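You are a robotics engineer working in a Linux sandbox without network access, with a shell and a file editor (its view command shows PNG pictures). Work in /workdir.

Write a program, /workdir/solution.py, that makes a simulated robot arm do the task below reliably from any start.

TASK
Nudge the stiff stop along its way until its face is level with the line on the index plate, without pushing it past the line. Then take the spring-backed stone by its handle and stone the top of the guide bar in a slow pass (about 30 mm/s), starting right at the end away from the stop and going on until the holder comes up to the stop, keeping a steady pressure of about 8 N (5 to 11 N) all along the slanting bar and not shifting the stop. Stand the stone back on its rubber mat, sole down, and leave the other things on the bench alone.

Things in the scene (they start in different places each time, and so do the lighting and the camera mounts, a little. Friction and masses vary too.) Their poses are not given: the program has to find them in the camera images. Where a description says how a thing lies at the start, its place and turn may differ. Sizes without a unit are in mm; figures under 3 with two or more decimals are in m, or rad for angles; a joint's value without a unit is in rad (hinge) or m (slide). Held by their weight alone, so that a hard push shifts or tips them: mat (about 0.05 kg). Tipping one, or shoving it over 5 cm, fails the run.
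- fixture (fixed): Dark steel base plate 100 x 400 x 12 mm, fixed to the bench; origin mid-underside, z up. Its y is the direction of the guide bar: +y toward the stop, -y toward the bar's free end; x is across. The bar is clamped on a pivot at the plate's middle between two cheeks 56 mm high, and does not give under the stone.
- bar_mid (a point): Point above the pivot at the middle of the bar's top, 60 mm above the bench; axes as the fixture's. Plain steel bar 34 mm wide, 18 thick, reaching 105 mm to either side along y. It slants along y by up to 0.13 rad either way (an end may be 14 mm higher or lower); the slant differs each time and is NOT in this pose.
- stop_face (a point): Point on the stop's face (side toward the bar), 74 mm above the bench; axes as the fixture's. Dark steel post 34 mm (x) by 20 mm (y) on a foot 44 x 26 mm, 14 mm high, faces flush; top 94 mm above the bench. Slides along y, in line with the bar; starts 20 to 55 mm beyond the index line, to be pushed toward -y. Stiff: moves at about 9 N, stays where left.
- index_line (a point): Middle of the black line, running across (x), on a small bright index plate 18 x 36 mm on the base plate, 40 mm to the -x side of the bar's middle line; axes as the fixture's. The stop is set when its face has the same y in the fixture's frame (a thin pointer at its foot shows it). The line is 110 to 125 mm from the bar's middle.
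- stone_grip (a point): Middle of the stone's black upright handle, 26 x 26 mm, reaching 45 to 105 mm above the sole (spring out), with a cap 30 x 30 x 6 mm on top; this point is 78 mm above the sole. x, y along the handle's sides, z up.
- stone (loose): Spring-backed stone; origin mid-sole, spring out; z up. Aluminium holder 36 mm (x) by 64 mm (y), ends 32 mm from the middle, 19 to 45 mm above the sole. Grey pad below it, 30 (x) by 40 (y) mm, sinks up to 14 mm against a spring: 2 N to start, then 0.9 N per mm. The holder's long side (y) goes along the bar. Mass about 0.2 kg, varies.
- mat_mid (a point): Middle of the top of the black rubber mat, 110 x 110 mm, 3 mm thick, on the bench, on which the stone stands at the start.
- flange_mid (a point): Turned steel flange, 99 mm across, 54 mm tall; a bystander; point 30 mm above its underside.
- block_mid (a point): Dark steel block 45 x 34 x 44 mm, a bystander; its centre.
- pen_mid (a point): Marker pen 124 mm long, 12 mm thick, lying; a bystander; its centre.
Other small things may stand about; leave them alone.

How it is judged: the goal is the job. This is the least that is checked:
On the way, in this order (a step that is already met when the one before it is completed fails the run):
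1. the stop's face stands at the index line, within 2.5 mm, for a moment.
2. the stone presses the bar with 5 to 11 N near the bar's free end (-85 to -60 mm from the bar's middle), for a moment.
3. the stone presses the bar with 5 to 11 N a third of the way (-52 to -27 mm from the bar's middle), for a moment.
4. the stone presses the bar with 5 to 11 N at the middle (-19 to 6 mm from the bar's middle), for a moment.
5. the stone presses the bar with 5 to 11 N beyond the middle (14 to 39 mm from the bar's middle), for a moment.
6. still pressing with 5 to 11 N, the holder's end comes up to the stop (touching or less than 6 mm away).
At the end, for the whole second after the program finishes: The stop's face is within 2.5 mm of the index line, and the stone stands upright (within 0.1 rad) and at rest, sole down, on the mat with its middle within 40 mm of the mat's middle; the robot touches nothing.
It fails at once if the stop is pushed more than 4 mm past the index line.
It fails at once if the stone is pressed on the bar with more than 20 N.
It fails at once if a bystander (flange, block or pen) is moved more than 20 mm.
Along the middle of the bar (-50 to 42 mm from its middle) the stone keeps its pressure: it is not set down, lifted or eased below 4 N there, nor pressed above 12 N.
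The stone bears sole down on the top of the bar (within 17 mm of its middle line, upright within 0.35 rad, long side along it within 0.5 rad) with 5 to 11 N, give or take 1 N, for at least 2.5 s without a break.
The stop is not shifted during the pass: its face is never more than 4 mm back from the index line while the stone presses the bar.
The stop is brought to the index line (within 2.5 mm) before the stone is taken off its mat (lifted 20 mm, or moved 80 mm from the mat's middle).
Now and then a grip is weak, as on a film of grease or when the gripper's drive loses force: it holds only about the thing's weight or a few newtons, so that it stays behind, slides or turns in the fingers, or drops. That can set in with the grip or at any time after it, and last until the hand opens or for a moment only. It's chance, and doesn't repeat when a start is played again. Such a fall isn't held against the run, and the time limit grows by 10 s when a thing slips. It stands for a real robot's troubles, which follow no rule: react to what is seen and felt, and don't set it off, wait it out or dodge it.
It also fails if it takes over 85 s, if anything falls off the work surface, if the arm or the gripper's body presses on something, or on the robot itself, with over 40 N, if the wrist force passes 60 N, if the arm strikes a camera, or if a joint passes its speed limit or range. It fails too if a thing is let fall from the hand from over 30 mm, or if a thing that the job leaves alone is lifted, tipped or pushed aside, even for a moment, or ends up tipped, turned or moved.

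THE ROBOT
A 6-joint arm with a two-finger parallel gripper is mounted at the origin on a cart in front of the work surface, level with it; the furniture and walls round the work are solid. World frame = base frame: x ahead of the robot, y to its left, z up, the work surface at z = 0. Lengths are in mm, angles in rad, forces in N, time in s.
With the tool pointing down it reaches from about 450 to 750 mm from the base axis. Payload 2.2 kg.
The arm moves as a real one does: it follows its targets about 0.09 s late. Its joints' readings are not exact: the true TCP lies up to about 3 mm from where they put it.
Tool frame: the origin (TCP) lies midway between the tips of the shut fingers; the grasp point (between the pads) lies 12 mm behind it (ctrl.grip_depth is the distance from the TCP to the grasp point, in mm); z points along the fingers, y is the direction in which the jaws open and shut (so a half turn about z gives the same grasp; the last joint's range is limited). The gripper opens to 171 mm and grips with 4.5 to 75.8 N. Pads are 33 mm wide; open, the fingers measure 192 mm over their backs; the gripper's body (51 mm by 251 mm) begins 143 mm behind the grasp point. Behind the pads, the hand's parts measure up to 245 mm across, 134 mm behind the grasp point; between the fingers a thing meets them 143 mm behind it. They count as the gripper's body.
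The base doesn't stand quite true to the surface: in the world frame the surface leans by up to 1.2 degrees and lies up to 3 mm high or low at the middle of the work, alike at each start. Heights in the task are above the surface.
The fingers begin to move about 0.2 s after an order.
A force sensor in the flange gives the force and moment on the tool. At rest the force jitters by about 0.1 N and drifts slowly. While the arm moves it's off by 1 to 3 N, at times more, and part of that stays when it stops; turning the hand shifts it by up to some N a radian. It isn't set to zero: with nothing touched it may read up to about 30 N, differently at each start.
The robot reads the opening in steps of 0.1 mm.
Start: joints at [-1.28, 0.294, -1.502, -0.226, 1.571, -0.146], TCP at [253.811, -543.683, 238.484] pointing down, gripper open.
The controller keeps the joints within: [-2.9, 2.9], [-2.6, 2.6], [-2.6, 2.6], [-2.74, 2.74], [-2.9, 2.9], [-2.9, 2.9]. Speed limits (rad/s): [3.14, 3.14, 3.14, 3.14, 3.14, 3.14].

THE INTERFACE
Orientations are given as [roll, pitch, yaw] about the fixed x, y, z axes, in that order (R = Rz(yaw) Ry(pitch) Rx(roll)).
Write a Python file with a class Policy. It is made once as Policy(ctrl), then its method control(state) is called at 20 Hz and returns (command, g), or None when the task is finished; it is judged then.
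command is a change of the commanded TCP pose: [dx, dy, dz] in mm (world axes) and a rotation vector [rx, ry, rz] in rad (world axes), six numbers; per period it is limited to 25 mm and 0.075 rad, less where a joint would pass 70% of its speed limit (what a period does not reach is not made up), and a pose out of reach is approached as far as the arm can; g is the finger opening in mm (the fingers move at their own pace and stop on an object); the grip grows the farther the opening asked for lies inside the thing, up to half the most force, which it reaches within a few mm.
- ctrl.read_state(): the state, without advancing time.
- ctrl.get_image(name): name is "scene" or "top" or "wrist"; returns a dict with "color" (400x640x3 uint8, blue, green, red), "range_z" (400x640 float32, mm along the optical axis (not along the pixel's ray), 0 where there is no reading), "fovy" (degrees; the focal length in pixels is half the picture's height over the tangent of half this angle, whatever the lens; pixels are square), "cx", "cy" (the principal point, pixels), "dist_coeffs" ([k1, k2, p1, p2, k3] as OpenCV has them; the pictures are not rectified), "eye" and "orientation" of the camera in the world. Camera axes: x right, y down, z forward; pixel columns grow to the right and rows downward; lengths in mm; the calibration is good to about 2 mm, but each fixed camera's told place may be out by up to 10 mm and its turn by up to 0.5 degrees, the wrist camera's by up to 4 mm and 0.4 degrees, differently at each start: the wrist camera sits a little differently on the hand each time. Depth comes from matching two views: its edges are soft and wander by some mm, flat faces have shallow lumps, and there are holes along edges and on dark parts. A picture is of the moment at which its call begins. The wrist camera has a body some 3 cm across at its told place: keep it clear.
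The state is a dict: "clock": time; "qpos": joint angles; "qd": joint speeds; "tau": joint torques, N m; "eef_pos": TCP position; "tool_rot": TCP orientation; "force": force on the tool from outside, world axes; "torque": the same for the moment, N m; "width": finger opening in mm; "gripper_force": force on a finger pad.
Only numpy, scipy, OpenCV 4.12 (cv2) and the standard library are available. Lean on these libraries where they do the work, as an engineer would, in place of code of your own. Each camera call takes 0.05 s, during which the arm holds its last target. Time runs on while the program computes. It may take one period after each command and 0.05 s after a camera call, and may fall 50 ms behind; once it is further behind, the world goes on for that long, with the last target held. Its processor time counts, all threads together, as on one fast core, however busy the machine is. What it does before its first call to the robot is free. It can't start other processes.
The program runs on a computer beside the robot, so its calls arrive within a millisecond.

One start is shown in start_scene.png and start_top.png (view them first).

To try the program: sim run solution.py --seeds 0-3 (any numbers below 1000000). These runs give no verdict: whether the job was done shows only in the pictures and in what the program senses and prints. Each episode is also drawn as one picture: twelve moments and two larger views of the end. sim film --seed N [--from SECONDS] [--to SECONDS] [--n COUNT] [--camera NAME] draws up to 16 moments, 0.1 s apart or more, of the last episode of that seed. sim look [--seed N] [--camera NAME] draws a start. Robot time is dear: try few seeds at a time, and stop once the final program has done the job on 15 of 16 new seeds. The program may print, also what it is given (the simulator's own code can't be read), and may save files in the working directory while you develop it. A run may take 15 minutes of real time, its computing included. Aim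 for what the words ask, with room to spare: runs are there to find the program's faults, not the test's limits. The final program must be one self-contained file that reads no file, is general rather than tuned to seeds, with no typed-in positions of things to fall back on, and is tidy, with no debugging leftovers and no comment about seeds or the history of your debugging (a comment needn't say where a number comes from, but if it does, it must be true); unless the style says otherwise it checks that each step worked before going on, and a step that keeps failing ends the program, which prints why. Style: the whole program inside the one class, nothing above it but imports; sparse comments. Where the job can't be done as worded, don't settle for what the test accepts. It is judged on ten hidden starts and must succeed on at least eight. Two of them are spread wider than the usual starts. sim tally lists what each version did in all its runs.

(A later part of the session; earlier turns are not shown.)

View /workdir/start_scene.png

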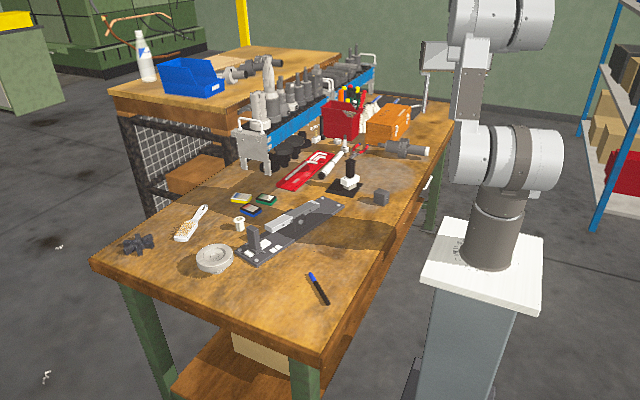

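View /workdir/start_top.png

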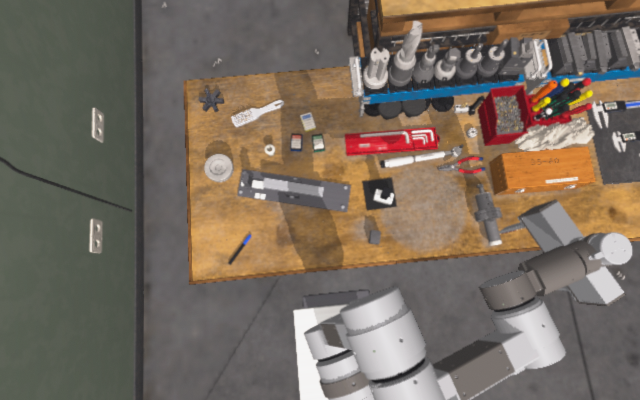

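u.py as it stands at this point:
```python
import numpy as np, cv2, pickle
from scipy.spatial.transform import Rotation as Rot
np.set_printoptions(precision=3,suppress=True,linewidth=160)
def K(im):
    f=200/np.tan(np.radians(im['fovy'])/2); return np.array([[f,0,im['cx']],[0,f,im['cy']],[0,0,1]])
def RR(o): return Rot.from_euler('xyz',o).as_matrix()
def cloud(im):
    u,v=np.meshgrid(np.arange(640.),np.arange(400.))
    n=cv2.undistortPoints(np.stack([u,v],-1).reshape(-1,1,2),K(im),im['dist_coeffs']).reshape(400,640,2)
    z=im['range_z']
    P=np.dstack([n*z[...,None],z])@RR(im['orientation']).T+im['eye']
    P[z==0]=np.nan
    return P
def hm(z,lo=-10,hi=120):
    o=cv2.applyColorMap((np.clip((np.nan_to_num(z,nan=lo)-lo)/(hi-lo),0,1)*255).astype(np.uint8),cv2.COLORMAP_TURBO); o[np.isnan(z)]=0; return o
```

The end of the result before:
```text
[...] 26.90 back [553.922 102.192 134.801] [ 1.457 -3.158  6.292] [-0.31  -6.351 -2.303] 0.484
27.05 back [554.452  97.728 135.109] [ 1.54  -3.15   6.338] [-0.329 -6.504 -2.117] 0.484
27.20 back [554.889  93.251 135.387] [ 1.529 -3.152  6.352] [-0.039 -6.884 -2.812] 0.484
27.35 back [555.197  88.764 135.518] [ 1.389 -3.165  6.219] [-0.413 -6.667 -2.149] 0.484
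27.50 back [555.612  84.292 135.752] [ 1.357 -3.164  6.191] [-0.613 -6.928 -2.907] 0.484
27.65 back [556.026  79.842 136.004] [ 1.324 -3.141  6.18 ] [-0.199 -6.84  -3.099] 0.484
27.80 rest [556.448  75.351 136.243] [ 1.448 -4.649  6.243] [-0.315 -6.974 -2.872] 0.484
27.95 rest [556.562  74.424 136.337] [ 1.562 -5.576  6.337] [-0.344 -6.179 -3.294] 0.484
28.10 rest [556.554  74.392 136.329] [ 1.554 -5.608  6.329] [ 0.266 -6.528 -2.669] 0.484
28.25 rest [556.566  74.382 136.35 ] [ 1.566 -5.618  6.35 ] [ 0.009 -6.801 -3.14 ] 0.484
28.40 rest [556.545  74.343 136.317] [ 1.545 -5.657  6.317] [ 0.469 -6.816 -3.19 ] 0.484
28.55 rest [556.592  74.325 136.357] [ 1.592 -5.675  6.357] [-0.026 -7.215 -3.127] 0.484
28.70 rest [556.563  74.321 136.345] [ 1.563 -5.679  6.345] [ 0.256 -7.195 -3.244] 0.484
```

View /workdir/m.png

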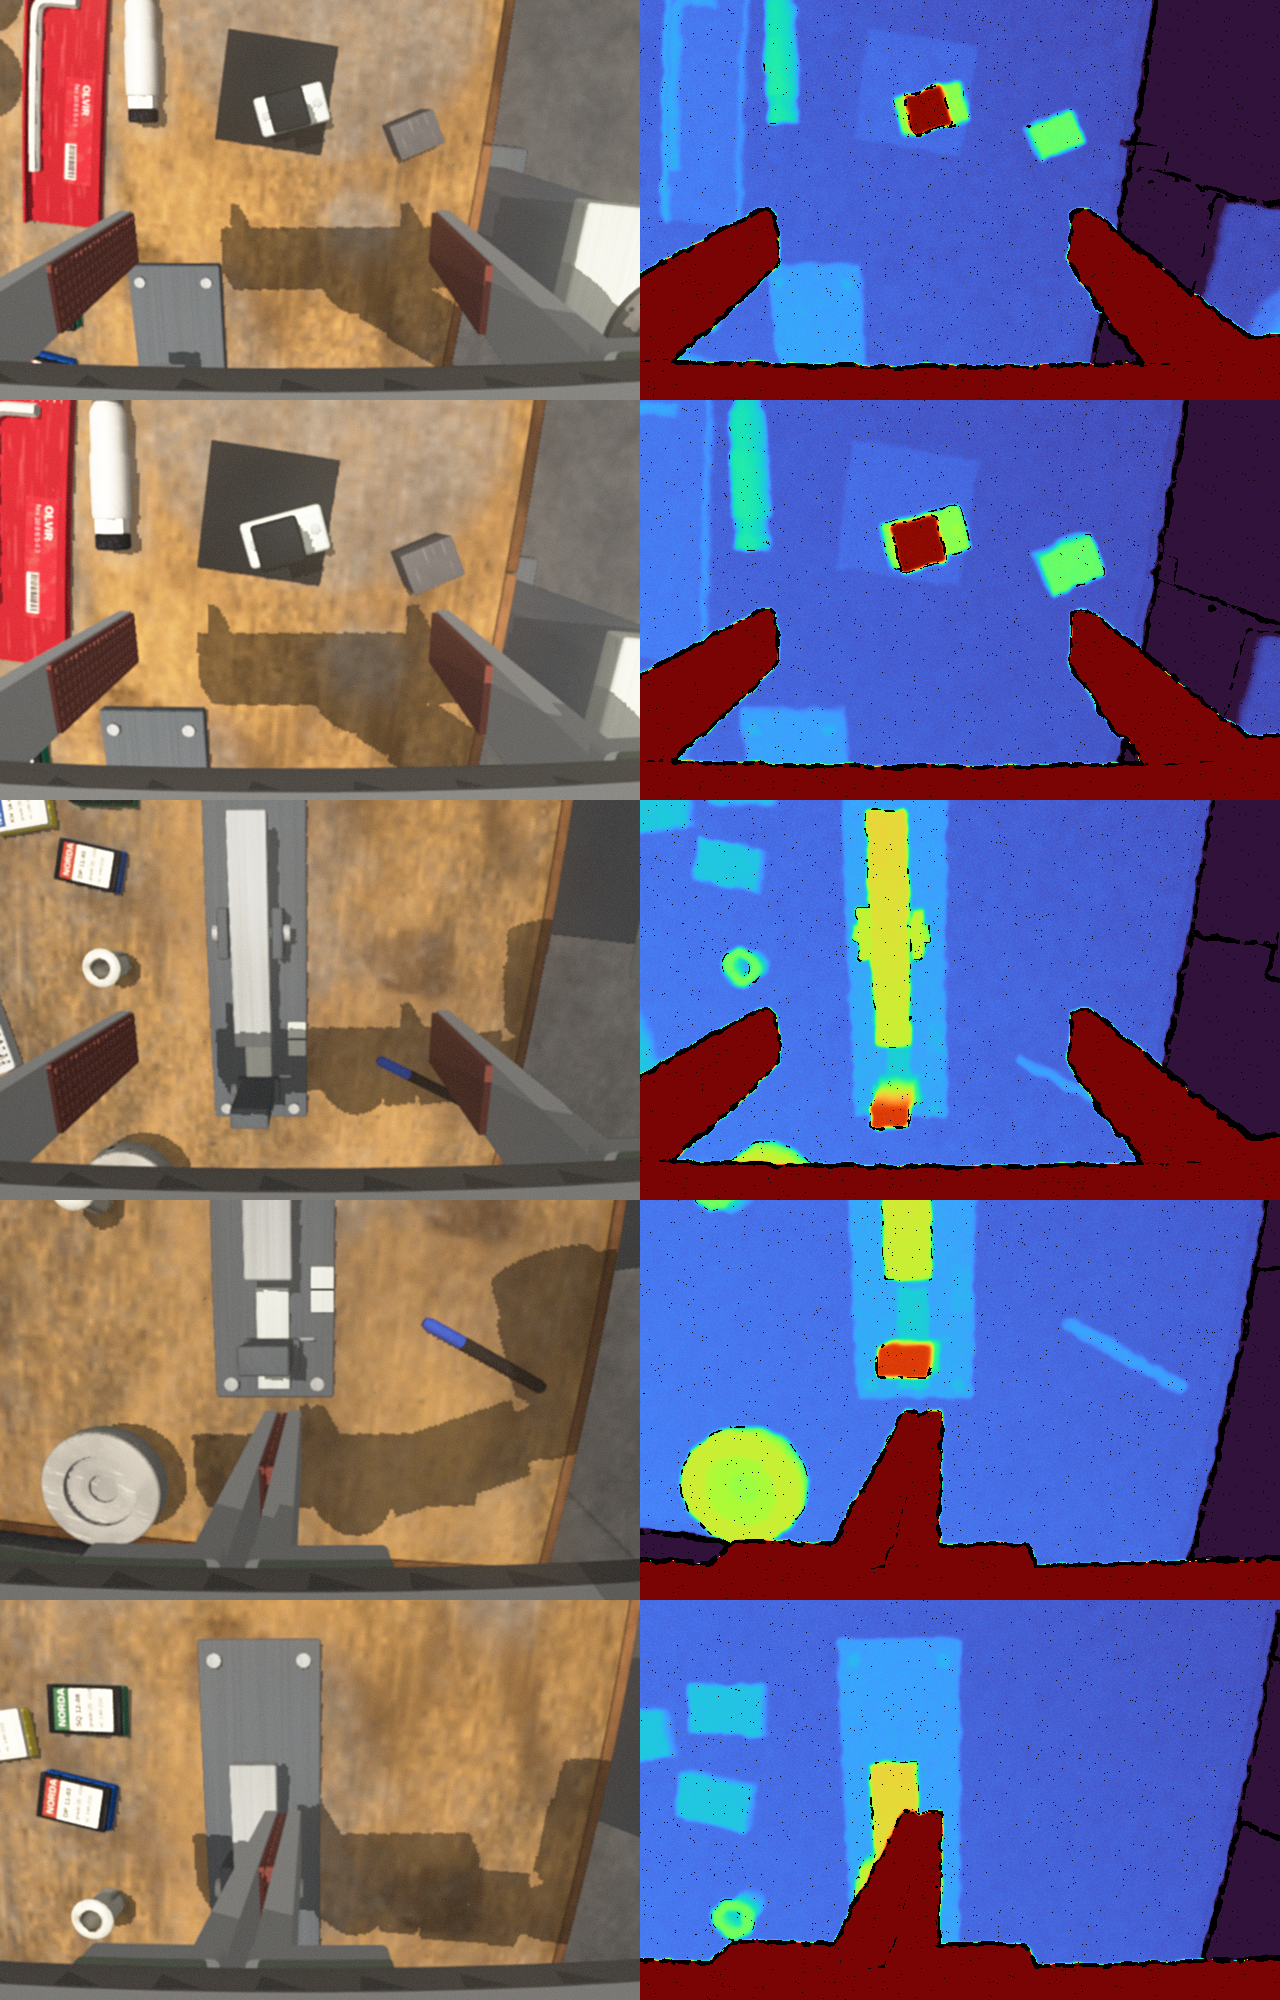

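```bash
cd /workdir; python3 -c "
from u import *
log,ims=pickle.load(open('d/e1.pkl','rb'))
w=ims['stop'][0]
a=cv2.resize(w['color'][40:240,200:360],None,fx=5,fy=5,interpolation=cv2.INTER_CUBIC);b=cv2.resize(hm(cloud(w)[40:240,200:360,2]),None,fx=5,fy=5,interpolation=0)
cv2.imwrite('m.png',np.hstack([a,b]))
w=ims['stone2'][0]
a=cv2.resize(w['color'][30:200,190:350],None,fx=5,fy=5,interpolation=cv2.INTER_CUBIC);b=cv2.resize(hm(cloud(w)[30:200,190:350,2]),None,fx=5,fy=5,interpolation=0)
cv2.imwrite('m2.png',np.hstack([a,b]))
for n in ['stone','stone2','fix','stop','a']:
    P=cloud(ims[n][0]).reshape(-1,3);P=P[np.abs(P[:,2])<15]
    k=np.ones(len(P),bool)
    for t in (5,3,2,1.5,1.5):
        A=np.c_[P[:,:2]-[520,100],np.ones(len(P))];c=np.linalg.lstsq(A[k],P[k,2])[0];r=P[:,2]-A@c;k=abs(r)<t
    print(n,c*[1000,1000,1],r[k].std(),k.mean())
w,st=ims['stop'];T=(cloud(w)-st['eef_pos'])@RR(st['tool_rot'])
for v in range(212,345,8):
    r=T[v,180:320];r=r[r[:,2]<5];print(v,np.median(r,0),r[:,1].min(),r[:,1].max())
"
```

View /workdir/m.png

View /workdir/m2.png

View /workdir/pics/film_2_1.png

```text
stone [9.743 5.748 5.762] 0.7259203364221701 0.7201353243117126
stone2 [11.95   5.121  5.758] 0.7251629258235708 0.7133408582348165
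fix [9.551 7.714 5.384] 0.7165096089688548 0.872494928094985
stop [9.588 8.215 5.104] 0.6833582429133831 0.9103672537424478
a [9.536 7.185 5.465] 0.6849243818362141 0.9083560723858156
numpy/_core/fromnumeric.py:3860: RuntimeWarning: Mean of empty slice.
  return _methods._mean(a, axis=axis, dtype=dtype,
numpy/_core/_methods.py:136: RuntimeWarning: invalid value encountered in divide
  ret = um.true_divide(
Traceback (most recent call last):
  File "<string>", line 18, in <module>
    r=T[v,180:320];r=r[r[:,2]<5];print(v,np.median(r,0),r[:,1].min(),r[:,1].max())
                                                        ~~~~~~~~~~^^
ValueError: zero-size array to reduction operation minimum which has no identity
```

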